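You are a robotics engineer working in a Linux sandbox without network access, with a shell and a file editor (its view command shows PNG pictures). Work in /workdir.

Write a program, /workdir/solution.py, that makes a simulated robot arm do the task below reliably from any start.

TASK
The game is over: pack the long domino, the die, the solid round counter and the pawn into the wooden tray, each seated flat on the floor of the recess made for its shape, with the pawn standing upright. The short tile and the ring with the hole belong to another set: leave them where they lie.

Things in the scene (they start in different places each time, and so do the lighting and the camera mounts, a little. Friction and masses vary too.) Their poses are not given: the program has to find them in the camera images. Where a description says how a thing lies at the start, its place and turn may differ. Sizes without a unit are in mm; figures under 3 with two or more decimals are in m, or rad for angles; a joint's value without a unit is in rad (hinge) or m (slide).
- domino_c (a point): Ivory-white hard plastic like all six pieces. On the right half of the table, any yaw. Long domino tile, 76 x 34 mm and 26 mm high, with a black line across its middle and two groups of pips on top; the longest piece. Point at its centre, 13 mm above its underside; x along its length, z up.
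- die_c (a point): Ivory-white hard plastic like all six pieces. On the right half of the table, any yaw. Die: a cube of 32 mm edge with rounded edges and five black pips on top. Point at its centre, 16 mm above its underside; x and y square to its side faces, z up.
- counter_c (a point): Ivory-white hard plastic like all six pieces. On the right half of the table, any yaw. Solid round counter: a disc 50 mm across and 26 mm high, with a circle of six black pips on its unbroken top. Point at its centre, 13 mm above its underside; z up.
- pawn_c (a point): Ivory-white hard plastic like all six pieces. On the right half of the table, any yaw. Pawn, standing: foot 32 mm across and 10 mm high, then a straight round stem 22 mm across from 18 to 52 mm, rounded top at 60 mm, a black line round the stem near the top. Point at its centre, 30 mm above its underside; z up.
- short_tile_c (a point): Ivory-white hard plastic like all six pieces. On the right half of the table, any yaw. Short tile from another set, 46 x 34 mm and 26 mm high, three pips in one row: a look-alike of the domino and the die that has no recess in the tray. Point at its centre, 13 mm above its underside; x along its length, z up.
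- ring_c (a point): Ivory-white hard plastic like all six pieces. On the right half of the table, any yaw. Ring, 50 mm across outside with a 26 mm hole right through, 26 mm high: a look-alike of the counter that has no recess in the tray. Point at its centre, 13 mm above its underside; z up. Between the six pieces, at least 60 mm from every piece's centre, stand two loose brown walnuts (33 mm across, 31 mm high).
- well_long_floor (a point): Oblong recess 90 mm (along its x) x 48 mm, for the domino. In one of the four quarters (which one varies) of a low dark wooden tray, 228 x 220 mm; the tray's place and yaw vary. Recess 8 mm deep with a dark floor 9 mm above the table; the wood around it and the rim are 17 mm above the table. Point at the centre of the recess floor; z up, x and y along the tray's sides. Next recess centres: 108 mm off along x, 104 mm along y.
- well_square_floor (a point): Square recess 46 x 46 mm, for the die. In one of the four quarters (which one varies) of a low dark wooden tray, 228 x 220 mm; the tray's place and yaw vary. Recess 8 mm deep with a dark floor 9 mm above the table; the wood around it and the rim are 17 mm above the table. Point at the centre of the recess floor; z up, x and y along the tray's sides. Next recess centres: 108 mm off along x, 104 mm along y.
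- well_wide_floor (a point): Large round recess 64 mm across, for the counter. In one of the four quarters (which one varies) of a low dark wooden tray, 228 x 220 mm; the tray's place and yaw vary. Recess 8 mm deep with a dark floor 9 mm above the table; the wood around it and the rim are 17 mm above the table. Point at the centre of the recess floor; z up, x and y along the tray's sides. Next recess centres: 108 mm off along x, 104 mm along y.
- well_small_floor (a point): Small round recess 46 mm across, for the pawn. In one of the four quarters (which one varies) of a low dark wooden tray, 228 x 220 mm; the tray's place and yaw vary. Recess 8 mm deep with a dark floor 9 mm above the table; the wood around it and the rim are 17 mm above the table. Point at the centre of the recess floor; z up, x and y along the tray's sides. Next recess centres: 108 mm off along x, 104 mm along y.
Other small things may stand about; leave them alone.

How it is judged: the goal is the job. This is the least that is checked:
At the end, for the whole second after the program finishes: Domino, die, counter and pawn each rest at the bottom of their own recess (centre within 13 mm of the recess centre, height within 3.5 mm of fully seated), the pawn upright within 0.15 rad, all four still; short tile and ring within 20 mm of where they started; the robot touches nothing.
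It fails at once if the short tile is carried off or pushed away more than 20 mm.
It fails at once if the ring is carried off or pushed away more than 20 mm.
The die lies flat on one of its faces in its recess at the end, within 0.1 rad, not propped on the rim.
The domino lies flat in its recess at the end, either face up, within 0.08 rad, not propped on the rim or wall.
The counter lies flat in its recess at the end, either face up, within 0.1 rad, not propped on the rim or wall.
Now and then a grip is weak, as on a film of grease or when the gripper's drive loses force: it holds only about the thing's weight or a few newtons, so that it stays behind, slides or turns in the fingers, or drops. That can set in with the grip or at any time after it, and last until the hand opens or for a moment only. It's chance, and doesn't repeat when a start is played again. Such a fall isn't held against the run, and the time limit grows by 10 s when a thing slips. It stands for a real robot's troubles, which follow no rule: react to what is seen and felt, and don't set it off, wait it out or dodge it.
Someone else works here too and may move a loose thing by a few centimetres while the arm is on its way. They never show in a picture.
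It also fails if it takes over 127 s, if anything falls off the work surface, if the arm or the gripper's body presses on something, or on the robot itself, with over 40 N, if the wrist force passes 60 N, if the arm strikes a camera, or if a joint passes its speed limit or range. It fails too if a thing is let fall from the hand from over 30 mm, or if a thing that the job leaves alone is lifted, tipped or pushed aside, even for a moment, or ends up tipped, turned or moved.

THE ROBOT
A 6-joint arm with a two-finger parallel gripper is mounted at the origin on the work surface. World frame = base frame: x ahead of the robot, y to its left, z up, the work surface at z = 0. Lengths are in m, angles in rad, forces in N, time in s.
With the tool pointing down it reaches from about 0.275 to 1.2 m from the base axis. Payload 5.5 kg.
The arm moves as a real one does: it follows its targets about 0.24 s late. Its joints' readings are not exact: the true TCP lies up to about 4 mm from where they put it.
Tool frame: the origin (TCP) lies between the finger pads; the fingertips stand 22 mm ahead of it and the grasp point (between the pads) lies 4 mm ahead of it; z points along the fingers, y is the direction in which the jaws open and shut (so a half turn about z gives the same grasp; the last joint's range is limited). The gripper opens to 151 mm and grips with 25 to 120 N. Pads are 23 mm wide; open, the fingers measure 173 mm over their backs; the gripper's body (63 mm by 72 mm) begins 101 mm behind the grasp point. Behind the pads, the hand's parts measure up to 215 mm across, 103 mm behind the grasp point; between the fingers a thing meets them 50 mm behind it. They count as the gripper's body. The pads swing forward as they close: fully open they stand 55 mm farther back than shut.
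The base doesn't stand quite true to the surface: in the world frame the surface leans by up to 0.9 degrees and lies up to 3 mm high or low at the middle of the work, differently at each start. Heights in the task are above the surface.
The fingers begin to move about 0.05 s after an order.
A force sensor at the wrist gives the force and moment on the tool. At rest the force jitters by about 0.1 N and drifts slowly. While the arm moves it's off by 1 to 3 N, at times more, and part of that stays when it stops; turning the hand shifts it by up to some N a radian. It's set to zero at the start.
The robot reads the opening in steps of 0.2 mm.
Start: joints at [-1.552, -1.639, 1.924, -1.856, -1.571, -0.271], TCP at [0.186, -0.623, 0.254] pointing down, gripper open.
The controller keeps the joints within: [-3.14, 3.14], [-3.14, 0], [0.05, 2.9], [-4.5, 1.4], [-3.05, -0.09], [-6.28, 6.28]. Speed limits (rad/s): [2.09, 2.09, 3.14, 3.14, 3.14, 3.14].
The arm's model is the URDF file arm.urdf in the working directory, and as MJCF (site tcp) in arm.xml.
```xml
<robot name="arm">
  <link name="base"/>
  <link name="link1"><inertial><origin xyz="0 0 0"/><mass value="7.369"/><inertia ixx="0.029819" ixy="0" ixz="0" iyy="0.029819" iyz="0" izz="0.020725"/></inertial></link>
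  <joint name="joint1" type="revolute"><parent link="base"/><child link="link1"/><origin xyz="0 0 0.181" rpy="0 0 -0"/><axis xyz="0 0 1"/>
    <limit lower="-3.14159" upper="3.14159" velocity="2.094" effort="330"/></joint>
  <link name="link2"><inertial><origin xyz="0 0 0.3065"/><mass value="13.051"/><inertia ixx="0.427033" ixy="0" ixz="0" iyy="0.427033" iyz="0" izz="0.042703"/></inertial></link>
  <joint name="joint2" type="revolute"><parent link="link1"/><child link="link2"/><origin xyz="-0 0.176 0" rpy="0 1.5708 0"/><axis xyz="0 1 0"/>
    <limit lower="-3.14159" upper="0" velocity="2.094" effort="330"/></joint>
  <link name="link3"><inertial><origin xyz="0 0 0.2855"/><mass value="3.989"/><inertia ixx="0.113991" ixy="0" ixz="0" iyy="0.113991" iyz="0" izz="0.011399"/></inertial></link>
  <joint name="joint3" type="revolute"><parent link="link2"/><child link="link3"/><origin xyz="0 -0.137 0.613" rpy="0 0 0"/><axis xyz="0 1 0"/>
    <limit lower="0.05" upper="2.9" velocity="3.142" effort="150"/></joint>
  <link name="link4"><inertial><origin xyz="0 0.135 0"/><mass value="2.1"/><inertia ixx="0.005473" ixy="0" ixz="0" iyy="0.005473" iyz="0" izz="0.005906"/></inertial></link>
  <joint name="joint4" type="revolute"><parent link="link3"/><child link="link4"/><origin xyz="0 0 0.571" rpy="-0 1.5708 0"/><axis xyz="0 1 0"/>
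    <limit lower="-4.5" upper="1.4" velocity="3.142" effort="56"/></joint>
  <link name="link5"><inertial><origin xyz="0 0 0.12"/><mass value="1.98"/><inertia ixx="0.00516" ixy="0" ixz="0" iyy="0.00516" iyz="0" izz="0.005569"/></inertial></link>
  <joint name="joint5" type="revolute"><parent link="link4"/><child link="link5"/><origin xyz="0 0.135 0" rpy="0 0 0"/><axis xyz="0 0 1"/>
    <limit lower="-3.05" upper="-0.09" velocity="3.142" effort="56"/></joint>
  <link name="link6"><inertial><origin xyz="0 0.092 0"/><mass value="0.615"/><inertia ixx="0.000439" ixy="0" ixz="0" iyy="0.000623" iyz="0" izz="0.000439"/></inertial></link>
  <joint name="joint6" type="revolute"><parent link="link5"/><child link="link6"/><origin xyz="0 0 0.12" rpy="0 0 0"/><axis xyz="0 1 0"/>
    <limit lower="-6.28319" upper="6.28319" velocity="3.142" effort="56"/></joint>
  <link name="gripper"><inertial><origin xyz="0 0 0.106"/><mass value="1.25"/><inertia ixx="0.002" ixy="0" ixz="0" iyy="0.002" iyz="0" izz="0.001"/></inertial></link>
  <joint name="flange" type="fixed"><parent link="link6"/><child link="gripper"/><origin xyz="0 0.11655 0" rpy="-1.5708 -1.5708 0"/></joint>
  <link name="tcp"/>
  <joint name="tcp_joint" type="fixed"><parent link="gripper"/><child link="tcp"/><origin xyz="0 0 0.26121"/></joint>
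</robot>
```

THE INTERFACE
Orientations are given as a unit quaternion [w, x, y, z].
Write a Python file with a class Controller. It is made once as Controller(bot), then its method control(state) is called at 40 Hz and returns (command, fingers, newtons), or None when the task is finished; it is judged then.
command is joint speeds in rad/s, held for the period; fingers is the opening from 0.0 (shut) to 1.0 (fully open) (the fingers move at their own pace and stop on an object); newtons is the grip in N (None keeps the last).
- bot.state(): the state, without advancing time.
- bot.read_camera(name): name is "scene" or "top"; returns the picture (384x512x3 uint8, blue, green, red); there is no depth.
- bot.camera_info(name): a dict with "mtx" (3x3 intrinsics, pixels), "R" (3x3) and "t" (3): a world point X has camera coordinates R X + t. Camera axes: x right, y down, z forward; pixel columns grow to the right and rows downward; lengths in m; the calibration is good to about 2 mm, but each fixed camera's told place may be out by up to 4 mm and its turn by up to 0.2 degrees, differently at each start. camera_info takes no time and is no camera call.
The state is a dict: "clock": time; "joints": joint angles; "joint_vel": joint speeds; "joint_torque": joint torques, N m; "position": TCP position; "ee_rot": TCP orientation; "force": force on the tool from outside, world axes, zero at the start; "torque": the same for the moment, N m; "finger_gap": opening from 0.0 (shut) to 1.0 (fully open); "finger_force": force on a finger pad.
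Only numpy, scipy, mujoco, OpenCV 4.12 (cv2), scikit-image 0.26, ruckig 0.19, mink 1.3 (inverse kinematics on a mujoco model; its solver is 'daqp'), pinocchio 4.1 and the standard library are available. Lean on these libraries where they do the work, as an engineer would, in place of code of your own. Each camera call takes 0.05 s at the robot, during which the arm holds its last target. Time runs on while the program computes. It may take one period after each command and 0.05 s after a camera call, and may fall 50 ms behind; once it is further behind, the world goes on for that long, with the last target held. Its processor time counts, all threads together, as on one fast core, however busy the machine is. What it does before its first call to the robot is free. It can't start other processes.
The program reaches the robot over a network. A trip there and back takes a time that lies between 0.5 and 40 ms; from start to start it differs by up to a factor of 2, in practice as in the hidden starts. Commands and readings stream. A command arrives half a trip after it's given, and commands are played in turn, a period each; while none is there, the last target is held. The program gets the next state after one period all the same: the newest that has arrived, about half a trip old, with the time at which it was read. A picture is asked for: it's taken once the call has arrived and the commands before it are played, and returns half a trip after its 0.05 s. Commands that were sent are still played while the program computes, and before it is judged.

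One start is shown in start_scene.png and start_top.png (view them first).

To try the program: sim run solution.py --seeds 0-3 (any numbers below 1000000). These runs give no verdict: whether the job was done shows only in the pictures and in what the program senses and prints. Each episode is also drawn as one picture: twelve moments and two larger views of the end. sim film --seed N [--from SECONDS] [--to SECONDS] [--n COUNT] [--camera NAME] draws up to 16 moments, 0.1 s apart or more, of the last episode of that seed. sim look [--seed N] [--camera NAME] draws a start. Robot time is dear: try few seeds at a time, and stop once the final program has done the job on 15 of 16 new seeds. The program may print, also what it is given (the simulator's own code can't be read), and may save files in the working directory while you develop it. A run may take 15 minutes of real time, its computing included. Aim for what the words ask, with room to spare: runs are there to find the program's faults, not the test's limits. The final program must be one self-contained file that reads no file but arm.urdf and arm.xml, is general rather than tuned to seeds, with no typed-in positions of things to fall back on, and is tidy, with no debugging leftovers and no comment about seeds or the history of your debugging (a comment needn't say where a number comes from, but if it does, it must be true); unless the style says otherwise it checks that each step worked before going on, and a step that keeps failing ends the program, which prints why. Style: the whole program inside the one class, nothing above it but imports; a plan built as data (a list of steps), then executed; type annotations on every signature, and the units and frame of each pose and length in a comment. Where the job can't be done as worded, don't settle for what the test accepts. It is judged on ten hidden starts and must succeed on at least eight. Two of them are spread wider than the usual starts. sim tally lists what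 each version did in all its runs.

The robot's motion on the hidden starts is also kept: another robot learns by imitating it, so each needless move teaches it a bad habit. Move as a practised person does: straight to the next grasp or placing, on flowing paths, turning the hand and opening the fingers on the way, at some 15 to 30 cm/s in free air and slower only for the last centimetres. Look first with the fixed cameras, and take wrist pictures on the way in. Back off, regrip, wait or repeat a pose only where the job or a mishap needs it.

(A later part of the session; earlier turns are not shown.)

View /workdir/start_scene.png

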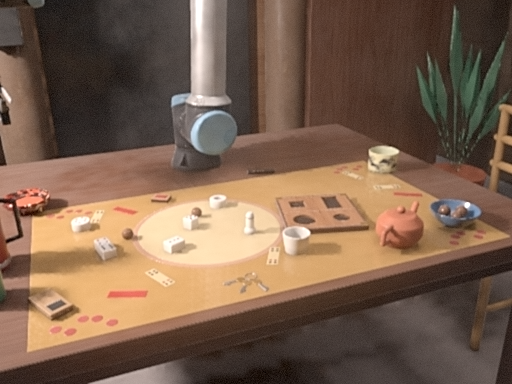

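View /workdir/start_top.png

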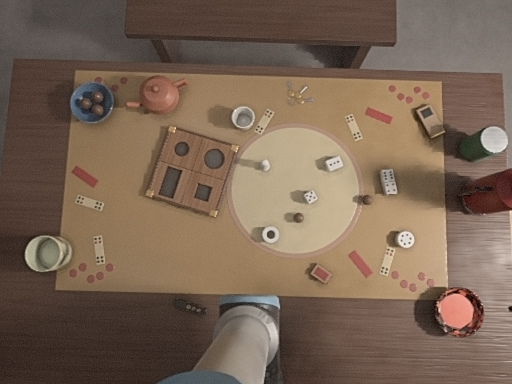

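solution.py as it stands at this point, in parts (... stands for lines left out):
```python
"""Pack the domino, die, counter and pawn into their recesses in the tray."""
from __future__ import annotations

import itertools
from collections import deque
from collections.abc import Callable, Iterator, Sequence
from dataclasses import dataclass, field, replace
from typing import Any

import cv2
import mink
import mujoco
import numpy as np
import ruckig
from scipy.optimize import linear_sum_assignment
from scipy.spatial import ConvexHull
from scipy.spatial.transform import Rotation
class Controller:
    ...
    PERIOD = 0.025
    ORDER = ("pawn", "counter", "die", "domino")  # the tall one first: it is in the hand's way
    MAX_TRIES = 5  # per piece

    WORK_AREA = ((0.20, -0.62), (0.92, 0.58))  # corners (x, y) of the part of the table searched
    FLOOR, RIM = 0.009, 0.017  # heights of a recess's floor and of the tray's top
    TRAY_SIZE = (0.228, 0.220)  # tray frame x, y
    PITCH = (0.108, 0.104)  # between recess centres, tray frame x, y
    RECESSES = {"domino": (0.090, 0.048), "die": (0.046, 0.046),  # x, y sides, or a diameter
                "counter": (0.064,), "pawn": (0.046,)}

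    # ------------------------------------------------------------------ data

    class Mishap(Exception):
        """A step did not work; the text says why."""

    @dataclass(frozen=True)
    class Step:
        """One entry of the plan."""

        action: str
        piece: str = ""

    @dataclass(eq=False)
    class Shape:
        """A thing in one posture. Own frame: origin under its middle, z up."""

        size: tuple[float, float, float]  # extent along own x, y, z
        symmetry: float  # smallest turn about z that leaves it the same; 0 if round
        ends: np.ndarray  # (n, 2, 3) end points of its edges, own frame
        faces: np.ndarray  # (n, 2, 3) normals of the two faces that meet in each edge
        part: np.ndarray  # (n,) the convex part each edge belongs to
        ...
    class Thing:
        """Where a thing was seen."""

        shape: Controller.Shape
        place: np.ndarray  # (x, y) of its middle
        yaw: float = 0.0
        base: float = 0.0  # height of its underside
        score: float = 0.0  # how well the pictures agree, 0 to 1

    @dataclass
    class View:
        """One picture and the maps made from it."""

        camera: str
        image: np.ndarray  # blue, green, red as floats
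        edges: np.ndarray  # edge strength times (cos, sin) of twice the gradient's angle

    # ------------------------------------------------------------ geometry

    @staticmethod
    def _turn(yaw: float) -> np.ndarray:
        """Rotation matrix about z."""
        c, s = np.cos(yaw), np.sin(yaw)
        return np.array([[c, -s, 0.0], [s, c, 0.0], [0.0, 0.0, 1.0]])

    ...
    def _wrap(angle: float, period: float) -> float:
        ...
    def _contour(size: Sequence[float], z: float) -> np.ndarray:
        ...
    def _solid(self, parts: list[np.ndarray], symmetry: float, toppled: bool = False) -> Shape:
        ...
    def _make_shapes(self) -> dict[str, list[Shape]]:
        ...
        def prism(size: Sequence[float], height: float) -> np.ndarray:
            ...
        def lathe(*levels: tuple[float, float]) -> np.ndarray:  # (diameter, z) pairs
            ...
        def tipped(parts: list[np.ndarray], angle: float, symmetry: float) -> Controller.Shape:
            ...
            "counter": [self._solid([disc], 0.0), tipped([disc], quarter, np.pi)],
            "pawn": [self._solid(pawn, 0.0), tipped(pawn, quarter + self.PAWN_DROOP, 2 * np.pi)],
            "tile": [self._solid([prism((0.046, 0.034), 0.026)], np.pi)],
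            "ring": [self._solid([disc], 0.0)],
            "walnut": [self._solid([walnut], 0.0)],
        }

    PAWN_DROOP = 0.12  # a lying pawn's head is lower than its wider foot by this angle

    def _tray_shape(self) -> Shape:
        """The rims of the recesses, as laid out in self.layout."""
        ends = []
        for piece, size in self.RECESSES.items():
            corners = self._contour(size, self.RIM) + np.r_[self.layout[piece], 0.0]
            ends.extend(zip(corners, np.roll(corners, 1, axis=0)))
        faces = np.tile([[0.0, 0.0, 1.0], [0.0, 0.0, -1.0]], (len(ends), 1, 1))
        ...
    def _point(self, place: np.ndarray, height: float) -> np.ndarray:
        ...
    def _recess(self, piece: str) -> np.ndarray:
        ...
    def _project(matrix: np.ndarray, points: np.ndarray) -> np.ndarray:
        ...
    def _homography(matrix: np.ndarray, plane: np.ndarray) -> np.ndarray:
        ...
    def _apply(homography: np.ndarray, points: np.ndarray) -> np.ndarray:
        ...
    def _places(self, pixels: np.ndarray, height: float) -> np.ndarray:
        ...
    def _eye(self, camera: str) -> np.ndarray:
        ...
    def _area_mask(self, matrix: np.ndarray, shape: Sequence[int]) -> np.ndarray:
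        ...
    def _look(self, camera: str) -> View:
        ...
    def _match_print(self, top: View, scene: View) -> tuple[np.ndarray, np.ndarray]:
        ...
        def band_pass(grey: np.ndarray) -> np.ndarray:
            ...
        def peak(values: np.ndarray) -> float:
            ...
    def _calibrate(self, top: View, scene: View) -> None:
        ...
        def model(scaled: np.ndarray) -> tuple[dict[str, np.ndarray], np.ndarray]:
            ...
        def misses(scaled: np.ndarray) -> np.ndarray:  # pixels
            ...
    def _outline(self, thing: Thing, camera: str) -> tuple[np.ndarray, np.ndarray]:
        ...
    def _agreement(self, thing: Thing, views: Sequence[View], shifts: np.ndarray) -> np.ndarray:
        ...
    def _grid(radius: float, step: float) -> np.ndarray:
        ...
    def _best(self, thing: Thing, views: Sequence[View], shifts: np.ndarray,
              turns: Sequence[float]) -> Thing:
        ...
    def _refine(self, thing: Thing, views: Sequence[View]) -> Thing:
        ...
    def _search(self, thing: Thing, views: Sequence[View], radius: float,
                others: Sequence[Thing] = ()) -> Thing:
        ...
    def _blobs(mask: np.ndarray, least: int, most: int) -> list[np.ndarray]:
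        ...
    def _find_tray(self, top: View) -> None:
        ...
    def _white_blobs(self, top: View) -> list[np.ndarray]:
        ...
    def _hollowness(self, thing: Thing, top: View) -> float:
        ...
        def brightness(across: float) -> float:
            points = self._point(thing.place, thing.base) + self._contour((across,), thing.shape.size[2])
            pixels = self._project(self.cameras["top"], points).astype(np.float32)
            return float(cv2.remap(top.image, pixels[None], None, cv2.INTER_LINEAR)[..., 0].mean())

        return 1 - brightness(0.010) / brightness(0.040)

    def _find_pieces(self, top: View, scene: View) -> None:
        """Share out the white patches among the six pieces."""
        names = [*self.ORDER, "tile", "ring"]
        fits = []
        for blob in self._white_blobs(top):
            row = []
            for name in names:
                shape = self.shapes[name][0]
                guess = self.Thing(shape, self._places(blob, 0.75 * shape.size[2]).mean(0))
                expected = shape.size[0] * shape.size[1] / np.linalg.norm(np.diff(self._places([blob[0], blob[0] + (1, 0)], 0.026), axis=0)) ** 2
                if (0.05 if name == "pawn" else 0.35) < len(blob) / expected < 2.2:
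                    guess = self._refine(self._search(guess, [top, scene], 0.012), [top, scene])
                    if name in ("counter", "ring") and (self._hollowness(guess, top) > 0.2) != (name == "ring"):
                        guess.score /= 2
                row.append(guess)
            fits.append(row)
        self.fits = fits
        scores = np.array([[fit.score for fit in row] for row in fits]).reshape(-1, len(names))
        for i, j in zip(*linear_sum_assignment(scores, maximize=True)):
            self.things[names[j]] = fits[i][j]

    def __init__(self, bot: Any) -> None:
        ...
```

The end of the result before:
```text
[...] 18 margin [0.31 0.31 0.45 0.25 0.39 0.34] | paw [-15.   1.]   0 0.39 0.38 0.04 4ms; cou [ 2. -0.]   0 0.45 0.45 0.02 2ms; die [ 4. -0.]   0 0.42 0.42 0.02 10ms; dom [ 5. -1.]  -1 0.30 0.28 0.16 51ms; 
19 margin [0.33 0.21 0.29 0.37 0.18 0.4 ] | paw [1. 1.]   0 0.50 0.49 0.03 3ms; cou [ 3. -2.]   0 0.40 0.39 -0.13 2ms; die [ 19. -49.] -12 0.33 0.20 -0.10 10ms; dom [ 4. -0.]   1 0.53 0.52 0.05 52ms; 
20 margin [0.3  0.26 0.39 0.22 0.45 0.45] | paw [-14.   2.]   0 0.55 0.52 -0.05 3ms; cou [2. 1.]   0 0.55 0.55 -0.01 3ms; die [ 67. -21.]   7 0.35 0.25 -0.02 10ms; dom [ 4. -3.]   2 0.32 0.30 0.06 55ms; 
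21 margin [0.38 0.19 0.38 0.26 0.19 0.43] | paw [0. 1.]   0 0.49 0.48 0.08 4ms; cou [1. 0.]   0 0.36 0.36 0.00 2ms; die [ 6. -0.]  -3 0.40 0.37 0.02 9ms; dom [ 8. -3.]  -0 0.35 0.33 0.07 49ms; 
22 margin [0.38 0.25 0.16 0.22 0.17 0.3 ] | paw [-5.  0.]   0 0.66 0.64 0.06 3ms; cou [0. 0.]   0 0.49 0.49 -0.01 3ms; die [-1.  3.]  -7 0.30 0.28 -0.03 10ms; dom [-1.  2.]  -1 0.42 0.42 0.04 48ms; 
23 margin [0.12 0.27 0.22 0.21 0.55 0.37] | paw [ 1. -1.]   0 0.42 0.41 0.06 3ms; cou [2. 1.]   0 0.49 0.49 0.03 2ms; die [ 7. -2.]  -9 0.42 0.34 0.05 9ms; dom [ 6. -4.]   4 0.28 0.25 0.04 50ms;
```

```bash
cd /workdir; python - <<'E'
s=open('solution.py').read()
s=s[:s.index("    def _find_pieces(")]
s=s.replace("    PAWN_DROOP = 0.12  # a lying pawn's head is lower than its wider foot by this angle\n\n","")
s=s.replace('''                "counter": (0.064,), "pawn": (0.046,)}
''','''                "counter": (0.064,), "pawn": (0.046,)}
    PLAY = 0.007  # room on each side of a piece in the middle of its recess
    PAWN_DROOP = 0.12  # slope of a lying pawn's axis, whose foot is wider than its head

    STROKE = 0.151  # the jaws' full opening
    TIP = 0.022  # the shut fingertips ahead of the TCP, tool z
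    LINK = 0.0793  # radius of the arc on which the pads swing
    PAD = (0.023, 0.011)  # a fingertip's width (tool x) and thickness (tool y)
    GRIP = 30.0
    GRIP_HEIGHT = {"pawn": 0.024, "counter": 0.014, "die": 0.015, "domino": 0.014}  # tips over underside

    CARRY = 0.080  # height of the lowest point of hand and load while travelling
    SPEED, TURN_SPEED = 0.29, 1.4  # m/s and rad/s in free air
    GRASP_SPEED, SEAT_SPEED = 0.025, 0.016  # m/s over the last centimetres
    LEAD = (0.17, 0.0065)  # s and s^2: speed and acceleration fed forward against the arm's lag
    JOINT_SPEEDS = 0.9 * np.array([2.09, 2.09, 3.14, 3.14, 3.14, 3.14])  # rad/s
''')
s=s.replace('''        score: float = 0.0  # how well the pictures agree, 0 to 1
''','''        score: float = 0.0  # how well the pictures agree, 0 to 1

    @dataclass
    class Grasp:
        """A pose of the hand on a piece."""

        tips: np.ndarray  # world point where the tips would be if shut
        yaw: float  # of tool x; the jaws move square to it
        lean: float  # of the wrist away from the vertical, toward tool x
        width: float  # of the piece between the jaws
        opening: float  # of the jaws on the way in
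''')
s=s.replace('''    # ------------------------------------------------------------ geometry
''','''    class Mover:
        """A group of coordinates that glide to a goal which may change at any time."""

        def __init__(self, start: Sequence[float], speed: Sequence[float], period: float) -> None:
            self.planner = ruckig.Ruckig(len(start), period)
            self.input, self.output = ruckig.InputParameter(len(start)), ruckig.OutputParameter(len(start))
            self.input.max_velocity = list(speed)
            self.input.max_acceleration = [2.8 * v for v in speed]
            self.input.max_jerk = [18 * v for v in speed]
            self.input.synchronization = ruckig.Synchronization.Phase
            self.halt(start)

        @property
        def now(self) -> np.ndarray:
            """The coordinates as planned for this moment."""
            return np.array(self.input.current_position)

        def halt(self, where: Sequence[float]) -> None:
            """Stand still at once."""
            self.input.current_position = self.input.target_position = list(where)
            self.input.current_velocity = self.input.current_acceleration = [0.0] * len(where)
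            self.time_left = 0.0

        def aim(self, goal: Sequence[float], speed: Sequence[float]) -> None:
            """Head for a goal, no faster than the given speeds."""
            self.input.target_position, self.input.max_velocity = list(goal), list(speed)
            self.time_left = np.inf

        def advance(self, lead: tuple[float, float]) -> np.ndarray:
            """Go on by one period; returns the coordinates to send to a lagging arm."""
            self.planner.update(self.input, self.output)
            self.output.pass_to_input(self.input)
            self.time_left = max(0.0, self.output.trajectory.duration - self.output.time)
            return self.now + lead @ np.array([self.output.new_velocity, self.output.new_acceleration])

    # ------------------------------------------------------------ geometry
''')
s+='''    def _bases(self, place: np.ndarray) -> tuple[float, ...]:
        """The heights at which something can rest at a place."""
        local = (place - self.tray.place) @ self._turn(self.tray.yaw)[:2, :2]
        beyond = (np.abs(local) - np.array(self.TRAY_SIZE) / 2).max()
        if beyond > 0.02:
            return (0.0,)
        return (self.FLOOR, self.RIM) if beyond < -0.01 else (0.0, self.FLOOR, self.RIM)

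    def _fit_blob(self, name: str, blob: np.ndarray, top: View, scene: View) -> Thing:
        """The best explanation of a white patch as the named piece."""
        best = self.Thing(self.shapes[name][0], np.zeros(2))
        for shape in self.shapes[name] if name in self.handled else self.shapes[name][:1]:
            places = self._places(np.vstack([blob, blob[0] + (1, 0)]), 0.75 * shape.size[2])
            cover = len(blob) * ((places[-1] - places[0]) ** 2).sum() / (shape.size[0] * shape.size[1])
            if not (0.05 if name == "pawn" else 0.35) < cover < 2.6:
                continue
            for base in self._bases(places.mean(0)) if name in self.handled else (0.0,):
                place = self._places(blob, base + 0.75 * shape.size[2]).mean(0)
                fit = self._search(self.Thing(shape, place, 0.0, base), [top, scene],
                                   0.02 if shape.toppled else 0.012)
                fit = self._refine(fit, [top, scene])
                if name in ("counter", "ring") and (self._hollowness(fit, top) > 0.3) != (name == "ring"):
                    fit.score /= 3
                best = max(best, fit, key=lambda thing: thing.score)
        return best

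    def _find_pieces(self, top: View, scene: View) -> list[str]:
        """Share out the white patches among the pieces in sight; returns those not found."""
        joints = self.state["joints"]
        names = [name for name in (*self.ORDER, "tile", "ring") if name not in self.things
                 or not self._hidden(self.things[name].place, 0.01, joints)]
        blobs = [blob for blob in self._white_blobs(top)
                 if not self._hidden(self._places(blob, 0.02).mean(0), 0.0, joints)]
        fits = [[self._fit_blob(name, blob, top, scene) for name in names] for blob in blobs]
        scores = np.array([[fit.score for fit in row] for row in fits]).reshape(len(blobs), len(names))
        found = {names[j]: fits[i][j] for i, j in zip(*linear_sum_assignment(scores, maximize=True))
                 if scores[i, j] > 0.24}
        self.things.update(found)
        return [name for name in names if name not in found]

    def _find_clutter(self, top: View, scene: View) -> None:
        """Note the walnuts, and anything else brown or red that the fingers should keep off."""
        blue, green, red = cv2.split(cv2.GaussianBlur(top.image, (3, 3), 0.7))
        ruddy = (green < 0.76 * red) & (self._area_mask(self.cameras["top"], red.shape) > 0)
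        dark = red < 0.72 * cv2.medianBlur(red.astype(np.uint8), 31)
        joints = self.state["joints"]
        self.walnuts = [nut for nut in self.walnuts if self._hidden(nut.place, 0.01, joints)]
        for blob in self._blobs(dark & (green < 0.8 * red), 25, 260):
            place = self._places(blob, 0.016).mean(0)
            if self._bases(place) == (0.0,) and not self._hidden(place, 0.0, joints):
                nut = self._search(self.Thing(self.shapes["walnut"][0], place), [top, scene], 0.012)
                if nut.score > 0.35:
                    self.walnuts.append(nut)
        if not len(self.clutter):
            self.clutter = self._places(np.argwhere(ruddy)[::2, ::-1], 0.01)

    def _silhouette(self, thing: Thing, grow: int) -> np.ndarray:
        """A thing's mask in the scene picture, widened by some pixels."""
        mask = np.zeros(self.reference.edges.shape[:2], np.uint8)
        hull = cv2.convexHull(np.round(self._outline(thing, "scene")[0]).astype(np.int32))
        cv2.fillConvexPoly(mask, hull, 1)
        return cv2.dilate(mask, np.ones((2 * grow + 1,) * 2, np.uint8))

    def _follow(self, thing: Thing, scene: View) -> tuple[np.ndarray, float, float]:
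        """Match a thing's look at the last survey to a new scene picture.

        Returns its level shift (x, y), the likeness there and the likeness where it was (0 to 1).
        """
        mask = self._silhouette(thing, 1)
        for gone in self.taken:
            rest = mask & ~self._silhouette(gone, 2)
            mask = rest if rest.sum() > 0.3 * mask.sum() else mask
        x, y, w, h = cv2.boundingRect(mask)
        reach = 24  # pixels
        window = cv2.copyMakeBorder(scene.edges, *[reach] * 4, cv2.BORDER_REPLICATE)
        likeness = cv2.matchTemplate(window[y:y + h + 2 * reach, x:x + w + 2 * reach],
                                     self.reference.edges[y:y + h, x:x + w], cv2.TM_CCORR_NORMED,
                                     mask=mask[y:y + h, x:x + w])
        shifts = self._grid(0.065, 0.001)
        middle = self._point(thing.place, thing.base + thing.shape.size[2] / 2)
        moves = self._project(self.cameras["scene"], middle + shifts) - self._project(self.cameras["scene"], middle)
        scores = cv2.remap(likeness, (moves + reach).astype(np.float32)[None], None, cv2.INTER_CUBIC)[0]
        return shifts[scores.argmax(), :2], float(scores.max()), float(likeness[reach, reach])

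    # -------------------------------------------------------------- motion

    def _tool_turn(self, yaw: float, lean: float) -> np.ndarray:
        """The tool's rotation matrix in the world frame."""
        return Rotation.from_euler("ZYX", [yaw, lean, np.pi]).as_matrix()

    def _swing(self, gap: float) -> float:
        """How far the fingertips stand back, at a gap, from where they are when shut."""
        return self.LINK - np.sqrt(self.LINK ** 2 - (gap / 2) ** 2)

    def _joints_for(self, tips: np.ndarray, yaw: float, lean: float, rounds: int) -> np.ndarray:
        """Joint angles, near the last sent, that put the shut fingertips at a world point."""
        turn = self._tool_turn(yaw, lean)
        self.task.set_target(mink.SE3.from_rotation_and_translation(
            mink.SO3.from_matrix(turn), tips - self.TIP * turn[:, 2]))
        self.arm.update(self.sent)
        for _ in range(rounds):
            self.arm.integrate_inplace(mink.solve_ik(self.arm, [self.task], 1.0, "daqp", 1e-6), 1.0)
        return self.arm.q

    def _hidden(self, place: np.ndarray, radius: float, joints: np.ndarray) -> bool:
        """Whether the arm hides any of a round patch of the table from the top camera."""
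        self.arm.update(joints)
        data = self.arm.data
        elbow = data.body("link3").xpos + 0.137 * data.body("link3").xmat[1::3]
        chain = np.array([data.body("link2").xpos, elbow, *data.xpos[3:], data.site("tcp").xpos])
        balls = np.linspace(chain[:-1], chain[1:], 14).reshape(-1, 3) - self._eye("top")
        ray = self._point(place, 0.02) - self._eye("top")
        along = balls @ ray / (ray @ ray)
        return bool((np.linalg.norm(balls - along[:, None] * ray, axis=1) < 0.072 + radius * along).any())

    @property
    def _tips(self) -> np.ndarray:
        """World point where the shut fingertips are now, by the joints' readings."""
        ahead = Rotation.from_quat(self.state["ee_rot"], scalar_first=True).apply([0, 0, self.TIP])
        return self.state["position"] + ahead

    @property
    def _gap(self) -> float:
        """The jaws' opening now."""
        return self.state["finger_gap"] * self.STROKE

    def _wait(self, seconds: float) -> Iterator[None]:
        """Let time pass."""
        for _ in range(round(seconds / self.PERIOD)):
            yield

    def _until(self, done: Callable[[], bool], what: str) -> Iterator[None]:
        """Wait for something that must not take long."""
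        deadline = self.state["clock"] + 8.0
        while not done():
            if self.state["clock"] > deadline:
                raise self.Mishap(f"{what} took too long")
            yield

    def _aim_across(self, place: np.ndarray, yaw: float, lean: float) -> None:
        """Send the hand straight toward a place, turning it on the way."""
        way = np.abs(place - self.across.now[:2]) + 1e-6
        speed = self.SPEED * way.max() / np.linalg.norm(way)
        self.across.aim([*place, yaw, lean], [speed, speed, self.TURN_SPEED, 0.45 * self.TURN_SPEED])

    def _travel(self, place: np.ndarray, yaw: float, lean: float = 0.0, hang: float = 0.0,
                opening: float | None = None) -> Iterator[None]:
        """Rise and cross to a place in one sweep; returns when it is time to start down.

        hang is how far the load reaches below the tips; the jaws take the opening on the way.
        """
        cruise = self._point(place, self.CARRY + hang)[2]
        start = self.upward.now[0]
        far = np.linalg.norm(place - self.across.now[:2])
        sink = max(0.05, (start - cruise) / (0.3 + far / self.SPEED))
        self.upward.aim([cruise], [self.SPEED if start < cruise else min(sink, self.SPEED)])
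        yield from self._until(lambda: self.upward.now[0] > cruise - 0.042, "rising")
        self._aim_across(place, yaw, lean)
        if opening is not None:
            yield from self._until(lambda: self.upward.now[0] > cruise - 0.012, "rising")
            self.opening = opening
        yield from self._until(lambda: self.across.time_left < 0.3, "crossing the table")

    def _lower(self, slow_z: float, end_z: float, creep: float) -> Generator[None, None, np.ndarray | None]:
        """Go down to world z = end_z, creeping below slow_z, and stop at a touch.

        Returns the touch's force and moment (world axes), or None if there was none.
        """
        felt: deque[np.ndarray] = deque(maxlen=10)
        while True:
            above = self.upward.now[0] - slow_z
            speed = min(self.SPEED, creep + 5.5 * max(0.0, above - 0.002) ** 1.0)
            self.upward.aim([end_z], [speed])
            yield
            felt.append(np.r_[self.state["force"], self.state["torque"]])
            free = np.mean(list(felt)[:6], axis=0)
            if (felt[-1] - free)[2] > (2.5 if above < -0.002 else 6.0):
                break
            if self.upward.time_left == 0.0 and self._tips[2] < end_z + 0.0007:
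                return None
        self.touch_z = self._tips[2]
        self.upward.halt([self.touch_z + 0.25 * speed])  # a brief pull back beats the lag
        for count in range(5):
            if count == 2:
                self.upward.halt([self.touch_z])
            yield
            felt.append(np.r_[self.state["force"], self.state["torque"]])
        return max(felt, key=lambda wrench: wrench[2]) - free

    def _close(self) -> Iterator[None]:
        """Shut the jaws until they grip or meet, giving way if the swinging tips press down."""
        rest = self.state["force"][2]
        self.opening = 0.0
        gaps: deque[float] = deque(maxlen=4)
        for _ in self._wait(2.0):
            yield
            gaps.append(self._gap)
            if self.state["force"][2] - rest > 12.0:
                self.upward.halt(self.upward.now + 0.0007)
            if self._gap < 0.004 or (self.state["finger_force"] > 1.0 and len(gaps) == 4
                                     and np.ptp(gaps) < 0.0005):
                return

    def _release(self) -> Iterator[None]:
        """Open the jaws just enough to let go."""
        free = self._gap + 0.010
        self.load, self.opening = None, self._gap + 0.020
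        yield from self._until(lambda: self._gap > free, "opening the jaws")

    # ------------------------------------------------------------ decisions

    def _nearest_yaw(self, yaw: float, period: float) -> float:
        """The hand yaw, equal to one given up to whole periods, that is the shortest turn away."""
        now = self.across.now[2]
        yaw = now + self._wrap(yaw - now, period)
        wound = yaw - self.rest_yaw
        return yaw - np.sign(wound) * period if abs(wound) > 3.6 else yaw

    def _choose_grasp(self, piece: str) -> Grasp:
        """The grasp from above that best keeps the fingers off the piece's neighbours."""
        thing = self.things[piece]
        length, width, _ = thing.shape.size
        if thing.shape.symmetry:
            ways = [(self._nearest_yaw(thing.yaw, np.pi), width),
                    (self._nearest_yaw(thing.yaw + np.pi / 2, np.pi), length)]
        else:
            across = 0.022 if piece == "pawn" else width
            ways = [(self.across.now[2] + turn, across) for turn in np.radians(np.arange(-90, 90, 10))]
        others = [other for other in (*self.things.values(), *self.walnuts) if other is not thing]
        solid = np.vstack([np.linspace(*other.shape.ends.swapaxes(0, 1), 4).reshape(-1, 3)
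                           @ self._turn(other.yaw).T + np.r_[other.place - thing.place, other.base]
                           for other in others])
        solid = solid[np.hypot(*solid[:, :2].T) < 0.13]
        bulge = np.where(solid[:, 2] > 0.045, 0.025, 0.0)  # the links are wider than the fingertips
        doubtful = self.clutter - thing.place
        doubtful = doubtful[np.hypot(*doubtful.T) < 0.09]

        def risk(points: np.ndarray, extra: np.ndarray | float, yaw: float, opening: float) -> float:
            local = np.abs(points[:, :2] @ self._turn(yaw)[:2, :2])
            outside = np.c_[local[:, 0] - self.PAD[0] / 2 - 0.4 * extra,
                            local[:, 1] - opening / 2 - self.PAD[1] - extra]
            room = np.hypot(*np.maximum(outside, 0).T) + np.minimum(outside.max(1), 0)
            return float(np.exp(-room.min(initial=1.0) / 0.003))

        def cost(choice: tuple[tuple[float, float], float]) -> float:
            (yaw, across), margin = choice
            return (risk(solid, bulge, yaw, across + 2 * margin)
                    + min(0.15, 0.5 * risk(doubtful, 0.004, yaw, across + 2 * margin))
                    + np.exp(-margin / 0.003) + 0.01 * abs(yaw - self.across.now[2])
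                    + 0.06 * (across > 0.06))

        (yaw, across), margin = min(itertools.product(ways, (0.016, 0.013, 0.010, 0.008)), key=cost)
        height = thing.base + self.GRIP_HEIGHT[piece]
        if self._bases(thing.place) != (0.0,):
            height = max(height, self.RIM + 0.007)
        return self.Grasp(self._point(thing.place, height - self._swing(across)), yaw, 0.0, across,
                          across + 2 * margin)

    def _seated(self, piece: str) -> bool:
        """Whether a piece was last seen the right way up and wholly inside its recess."""
        thing = self.things[piece]
        if thing.shape.toppled:
            return False
        recess = self.RECESSES[piece]
        offset = (thing.place - self._recess(piece)) @ self._turn(self.tray.yaw)[:2, :2]
        if len(recess) == 1:
            return bool(np.linalg.norm(offset) < self.PLAY + 0.0005)
        corners = self._contour(thing.shape.size[:2], 0.0) @ self._turn(thing.yaw - self.tray.yaw).T
        return bool((np.abs(corners[:, :2] + offset) < np.array(recess) / 2 + 0.0005).all())

    def _check_tray(self, top: View) -> None:
        """Follow the tray, and see where the pieces put into it have come to rest."""
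        joints = self.state["joints"]
        if not self._hidden(self.tray.place, 0.03, joints):
            tray = self._best(self.tray, [top], self._grid(0.05, 0.003), [0.0])
            if np.linalg.norm(tray.place - self.tray.place) > 0.002 or tray.score < 0.45:
                tray = self._best(self.tray, [top], self._grid(0.06, 0.003), np.linspace(-0.4, 0.4, 21))
                self.tray = self._refine(self._refine(tray, [top]), [top])
        for piece in sorted(self.unchecked):
            if not self._hidden(self._recess(piece), 0.045, joints):
                self.unchecked.remove(piece)
                guess = self.Thing(self.shapes[piece][0], self._recess(piece), self.tray.yaw, self.FLOOR)
                fit = self._best(guess, [top], self._grid(0.015, 0.002), np.linspace(-0.3, 0.3, 7))
                self.things[piece] = self._refine(fit, [top])
                if self.things[piece].score < 0.3 or not self._seated(piece):
                    self.doubted.add(piece)

    # ---------------------------------------------------------------- steps

    def _uncover(self, places: Sequence[np.ndarray], radius: float) -> Iterator[None]:
        """Take the hand to the nearest spot from which the arm leaves round patches in sight."""
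        here, yaw = self.across.now[:2], self.across.now[2]
        spots = here + self._grid(0.6, 0.06)[:, :2]
        spots = spots[(np.hypot(*spots.T) > 0.36) & (spots[:, 0] > 0.28) & (spots[:, 0] < 0.66)
                      & (np.abs(spots[:, 1]) < 0.44)]
        self.upward.aim([max(self.upward.now[0], self._point(here, self.CARRY)[2])], [self.SPEED])
        goal = self.rest_place
        for count, spot in enumerate(sorted(spots, key=lambda spot: np.linalg.norm(spot - here))):
            joints = self._joints_for(self._point(spot, self.CARRY + 0.03), yaw, 0.0, 4)
            if not any(self._hidden(place, radius, joints) for place in places):
                goal = spot
                break
            if count % 6 == 5:
                yield
        yield from self._travel(goal, yaw, hang=0.03 if goal is not self.rest_place else 0.15)
        yield from self._wait(0.4)

    def _survey(self, piece: str) -> Iterator[None]:
        """Find everything in sight; if a piece is named, first move the arm clear of it."""
        for radius in (0.07, 0.5) if piece else (0.0,):
            if piece:
                yield from self._uncover([self.things[piece].place], radius)
            top, scene = self._look("top"), self._look("scene")
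            if self.tray is None:
                self._calibrate(top, scene)
                self._find_tray(top)
            else:
                self._check_tray(top)
            missing = self._find_pieces(top, scene)
            self._find_clutter(top, scene)
            self.reference, self.taken = scene, []
            yield
            if not (piece in missing if piece else missing):
                self.doubted.discard(piece)
                self.unchecked.discard(piece)
                return
        raise self.Mishap(f"could not find the {piece or ' or the '.join(missing)}")

    def _pick(self, piece: str) -> Iterator[None]:
        """Go to a piece, making sure on the way in that it has not been moved, and grip it."""
        thing = self.things[piece]
        grasp = self._choose_grasp(piece)
        for _ in range(3):
            yield from self._travel(grasp.tips[:2], grasp.yaw, grasp.lean, 0.012, grasp.opening)
            shift, best, in_place = self._follow(thing, self._look("scene"))
            if in_place > 0.5 and np.linalg.norm(shift) < 0.008:
                break
            raise self.Mishap(f"the {piece} has been moved")
        touch = yield from self._lower(grasp.tips[2] + 0.014, grasp.tips[2], self.GRASP_SPEED)
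        if touch is not None:
            raise self.Mishap(f"the fingers met something on the way down to the {piece}")
        self.handled.add(piece)
        self.opening = 0.0
        yield
        self._check_tray(self._look("top"))
        yield from self._close()
        if not -0.007 < self._gap - grasp.width < 0.004:
            self.opening = grasp.opening
            yield from self._wait(0.5)
            raise self.Mishap(f"the jaws did not close on the {piece} as they should")
        self.grasp, self.load = replace(grasp, tips=self._tips, width=self._gap), piece
        self.taken.append(thing)

    def _place(self, piece: str) -> Iterator[None]:
        """Carry the piece in the hand to its recess, feel for the floor and let go."""
        thing, grasp = self.things[piece], self.grasp
        yaw = grasp.yaw
        if thing.shape.symmetry:
            # The pads have turned the piece square to the jaws.
            crosswise = piece == "domino" and grasp.width > 0.06
            yaw = self._nearest_yaw(self.tray.yaw + crosswise * np.pi / 2, thing.shape.symmetry)
        hang = grasp.tips[2] - self._point(thing.place, thing.base)[2]
        place = self._recess(piece)
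        floor_z = self._point(place, self.FLOOR + hang)[2]
        yield from self._travel(place, yaw, hang=hang)
        touch = yield from self._lower(floor_z + 0.013, floor_z - 0.006, self.SEAT_SPEED)
        print(piece, 'touch', None if touch is None else (round((self.touch_z - floor_z) * 1e3, 1), touch.round(2)))
        yield from self._release()
        self.things[piece] = self.Thing(thing.shape, place, self.tray.yaw, self.FLOOR)
        self.unchecked.add(piece)

    def _inspect(self, _: str) -> Iterator[None]:
        """Draw the hand back from the tray and check the pieces not yet seen in their recesses."""
        yield from self._uncover([self._recess(piece) for piece in self.unchecked], 0.055)
        self._check_tray(self._look("top"))

    def _execute(self) -> Iterator[None]:
        """Work through the plan, putting in steps to make good whatever goes wrong."""
        actions = {"survey": self._survey, "pick": self._pick, "place": self._place, "inspect": self._inspect}
        tries: Counter[str] = Counter()
        while self.plan:
            step = self.plan.pop(0)
            try:
                for _ in actions[step.action](step.piece):
                    yield
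                    if self.load and self._gap < self.grasp.width - 0.006:
                        self.things[self.load] = replace(self.things[self.load], place=self._tips[:2])
                        self.load = None
                        self._aim_across(self.across.now[:2], self.across.now[2], 0.0)
                        raise self.Mishap(f"the {step.piece} slipped out of the jaws")
            except self.Mishap as mishap:
                tries[step.piece] += 1
                print(f"{self.state['clock']:.1f} s: {mishap}")
                if tries[step.piece] >= self.MAX_TRIES:
                    print(f"Giving up: the step '{step.action} {step.piece}' keeps failing.")
                    return
                self.plan = [s for s in self.plan if s.piece != step.piece]
                self.plan[:0] = [self.Step(a, step.piece) for a in (("survey", "pick", "place") if step.piece else (step.action,))]
        print("doubted", self.doubted)

    # ------------------------------------------------------------ interface

    def __init__(self, bot: Any) -> None:
        cv2.setNumThreads(1)
        self.shapes = self._make_shapes()
        self.arm = mink.Configuration(mujoco.MjModel.from_xml_path("arm.xml"))
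        self.task = mink.FrameTask("tcp", "site", position_cost=1.0, orientation_cost=0.5)
        self.plan = [self.Step("survey"),
                     *(self.Step(action, piece) for piece in self.ORDER for action in ("pick", "place")),
                     self.Step("inspect")]

        self.bot = bot
        self.state = bot.state()
        self.told = {name: bot.camera_info(name) for name in ("top", "scene")}
        self.cameras = {name: info["mtx"] @ np.c_[info["R"], info["t"]] for name, info in self.told.items()}
        self.plane = np.zeros(3)  # the table's surface: z = plane . (x, y, 1)
        self.tray: Controller.Thing | None = None
        self.layout: dict[str, np.ndarray] = {}  # recess centres (x, y), tray frame
        self.things: dict[str, Controller.Thing] = {}
        self.walnuts: list[Controller.Thing] = []
        self.clutter = np.zeros((0, 2))  # places of brown or red things, flat or not
        self.reference: Controller.View | None = None  # the scene picture of the last survey
        self.taken: list[Controller.Thing] = []  # things in that picture that have since been picked up
        self.handled: set[str] = set()
        self.unchecked: set[str] = set()
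        self.doubted: set[str] = set()

        tool_x = Rotation.from_quat(self.state["ee_rot"], scalar_first=True).apply([1, 0, 0])
        self.rest_place, self.rest_yaw = self._tips[:2], np.arctan2(tool_x[1], tool_x[0])
        self.across = self.Mover([*self.rest_place, self.rest_yaw, 0.0],  # tips' x, y, hand's yaw, lean
                                 [self.SPEED, self.SPEED, self.TURN_SPEED, 0.45 * self.TURN_SPEED], self.PERIOD)
        self.upward = self.Mover(self._tips[2:], [1.3 * self.SPEED], self.PERIOD)  # tips' world z
        self.sent = np.array(self.state["joints"])  # the joint target that the commands add up to
        self.opening = self._gap
        self.grasp: Controller.Grasp | None = None
        self.load: str | None = None  # the piece in the hand
        self.touch_z = 0.0  # the tips' world z at the last touch
        self.program = self._execute()

    def control(self, state: dict[str, Any]) -> tuple[np.ndarray, float, float] | None:
        """One period: run the plan on, then follow the planned hand pose."""
        self.state = state
        try:
            next(self.program)
        except StopIteration:
            return None
        x, y, yaw, lean = self.across.advance(self.LEAD)
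        tips = np.r_[x, y, self.upward.advance(self.LEAD)]
        speeds = (self._joints_for(tips, yaw, lean, 2) - self.sent) / self.PERIOD
        speeds /= max(1.0, np.abs(speeds / self.JOINT_SPEEDS).max())
        self.sent = self.sent + speeds * self.PERIOD
        return speeds, min(1.0, self.opening / self.STROKE), self.GRIP
'''
s=s.replace("from collections import deque","from collections import Counter, deque").replace("Callable, Iterator","Callable, Generator, Iterator").replace("dataclass, field, replace","dataclass, replace")
open('solution.py','w').write(s)
E
cat > mk.py <<'E'
# dev build: solution + logging wrapper (+ optional fault injection file)
import sys
s=open('solution.py').read()
s+='''

import pickle,time,os
Base=Controller
class Controller(Base):
    def __init__(s,bot):
        s.log=[];s.pics=[];s.name='/workdir/data/r%.3f.pkl'%time.time();super().__init__(bot)
    def _look(s,cam):
        v=super()._look(cam);s.pics.append((cam,v.image.astype('u1'),s.bot.state(),s.load,{n:(t.place,t.yaw,t.base) for n,t in s.things.items()}));return v
    def _follow(s,t,v):
        r=super()._follow(t,v);print('  %.1f follow'%s.state['clock'],(r[0]*1e3).round(),'%.2f %.2f'%r[1:]);return r
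    def _seated(s,p):
        t=s.things[p];r=super()._seated(p);print('  %.1f seat'%s.state['clock'],p,((t.place-s._recess(p))*1e3).round(1),'yaw %.1f'%np.degrees(s._wrap(t.yaw-s.tray.yaw,np.pi/2)*bool(t.shape.symmetry)),'score %.2f base %.3f'%(t.score,t.base),r);return r
    def _choose_grasp(s,p):
        g=super()._choose_grasp(p);print('  %.1f grasp'%s.state['clock'],p,g.tips.round(3),'yaw %.2f lean %.2f'%(g.yaw,g.lean),round(g.width,3),round(g.opening,3));return g
    def dump(s): pickle.dump(dict(log=s.log,pics=s.pics,told=s.told),open(s.name,'wb'))
    def control(s,st):
        t0=time.process_time();r=super().control(st)
        s.log.append((st,np.r_[s.across.now,s.upward.now],s.opening,s.load,time.process_time()-t0))
        if r is None: s.dump();print(os.path.basename(s.name))
        return r
'''
if len(sys.argv)>1: s+=open(sys.argv[1]).read()
open('dev.py','w').write(s)
E
python mk.py; sim run dev.py --seeds 0-1
```

```text
seed 0: ran (32.05 s, 0.38 s of it while the program computed)
  peaks (forces smoothed over 0.04 s; joint_speed as a share of its limit): {'wrist_N': 50.5, 'joint_speed': 0.48}
  printed:
      0.5 grasp pawn [ 0.323 -0.291  0.022] yaw -1.28 lean 0.00 0.022 0.054
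      1.9 follow [0. 0.] 1.00 1.00
    pawn touch (np.float64(-2.0), array([-9.410e+00, -3.740e+00,  6.012e+01, -1.910e+00,  4.900e+00,
           -3.000e-02]))
      7.0 grasp counter [ 0.522 -0.384  0.008] yaw -1.28 lean 0.00 0.05 0.082
      9.7 follow [0. 0.] 0.99 0.99
      10.9 seat pawn [-1.  -1.3] yaw 0.0 score 0.80 base 0.009 True
    counter touch (np.float64(-2.7), array([-1.356e+01, -5.990e+00,  5.391e+01, -2.390e+00,  5.800e+00,
           -1.000e-02]))
      15.2 grasp die [ 0.674 -0.178  0.013] yaw -1.44 lean 0.00 0.031 0.063
      17.7 follow [0. 0.] 0.99 0.99
      18.9 seat counter [-1.3 -1. ] yaw 0.0 score 0.84 base 0.009 True
    die touch (np.float64(-2.5), array([-2.150e+01, -9.620e+00,  6.411e+01, -2.690e+00,  8.100e+00,
           -3.000e-02]))
      22.4 grasp domino [ 0.534 -0.262  0.011] yaw -2.05 lean 0.00 0.034 0.066
      24.7 follow [0. 0.] 0.99 0.99
      25.8 seat die [-1.6 -0.7] yaw -1.1 score 0.72 base 0.009 True
    domino touch (np.float64(-2.3), array([-17.72,  -1.87,  64.15,  -0.8 ,   7.25,  -0.07]))
      30.7 seat domino [ 0.  -2.3] yaw -0.5 score 0.78 base 0.009 True
    doubted set()
    r1799220614.947.pkl
seed 1: stopped at 25.92 s: the force at the wrist passed 60 N (25.92 s, 1.55 s of it while the program computed)
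  peaks (forces smoothed over 0.04 s; joint_speed as a share of its limit): {'wrist_N': 60.17, 'joint_speed': 0.34}
  printed:
      0.5 grasp pawn [ 0.538 -0.327  0.022] yaw -1.28 lean 0.00 0.022 0.054
      2.2 follow [0. 0.] 0.97 0.97
    pawn touch (np.float64(-1.1), array([-19.88,  -2.72,  74.4 ,  -2.19,   8.5 ,  -0.15]))
      7.1 grasp counter [ 0.596 -0.164  0.008] yaw -1.28 lean 0.00 0.05 0.082
      9.1 follow [0. 0.] 0.99 0.99
      10.2 seat pawn [ 0.3 -3. ] yaw 0.0 score 0.82 base 0.009 True
    counter touch (np.float64(-1.1), array([-16.48,  -6.41,  70.99,  -3.31,   7.63,  -0.09]))
      13.9 grasp die [ 0.408 -0.296  0.013] yaw -0.72 lean 0.00 0.031 0.063
      16.6 follow [0. 0.] 0.94 0.94
    17.7 s: the fingers met something on the way down to the die
      19.1 seat counter [ 0.  -2.3] yaw 0.0 score 0.84 base 0.009 True
      20.5 grasp die [ 0.408 -0.296  0.013] yaw -0.72 lean 0.00 0.031 0.063
      21.1 follow [0. 0.] 0.96 0.96
seed 0 drawn, picture: /workdir/pics/film_28_0.png
seed 1 drawn, picture: /workdir/pics/film_28_1.png
2 run
```

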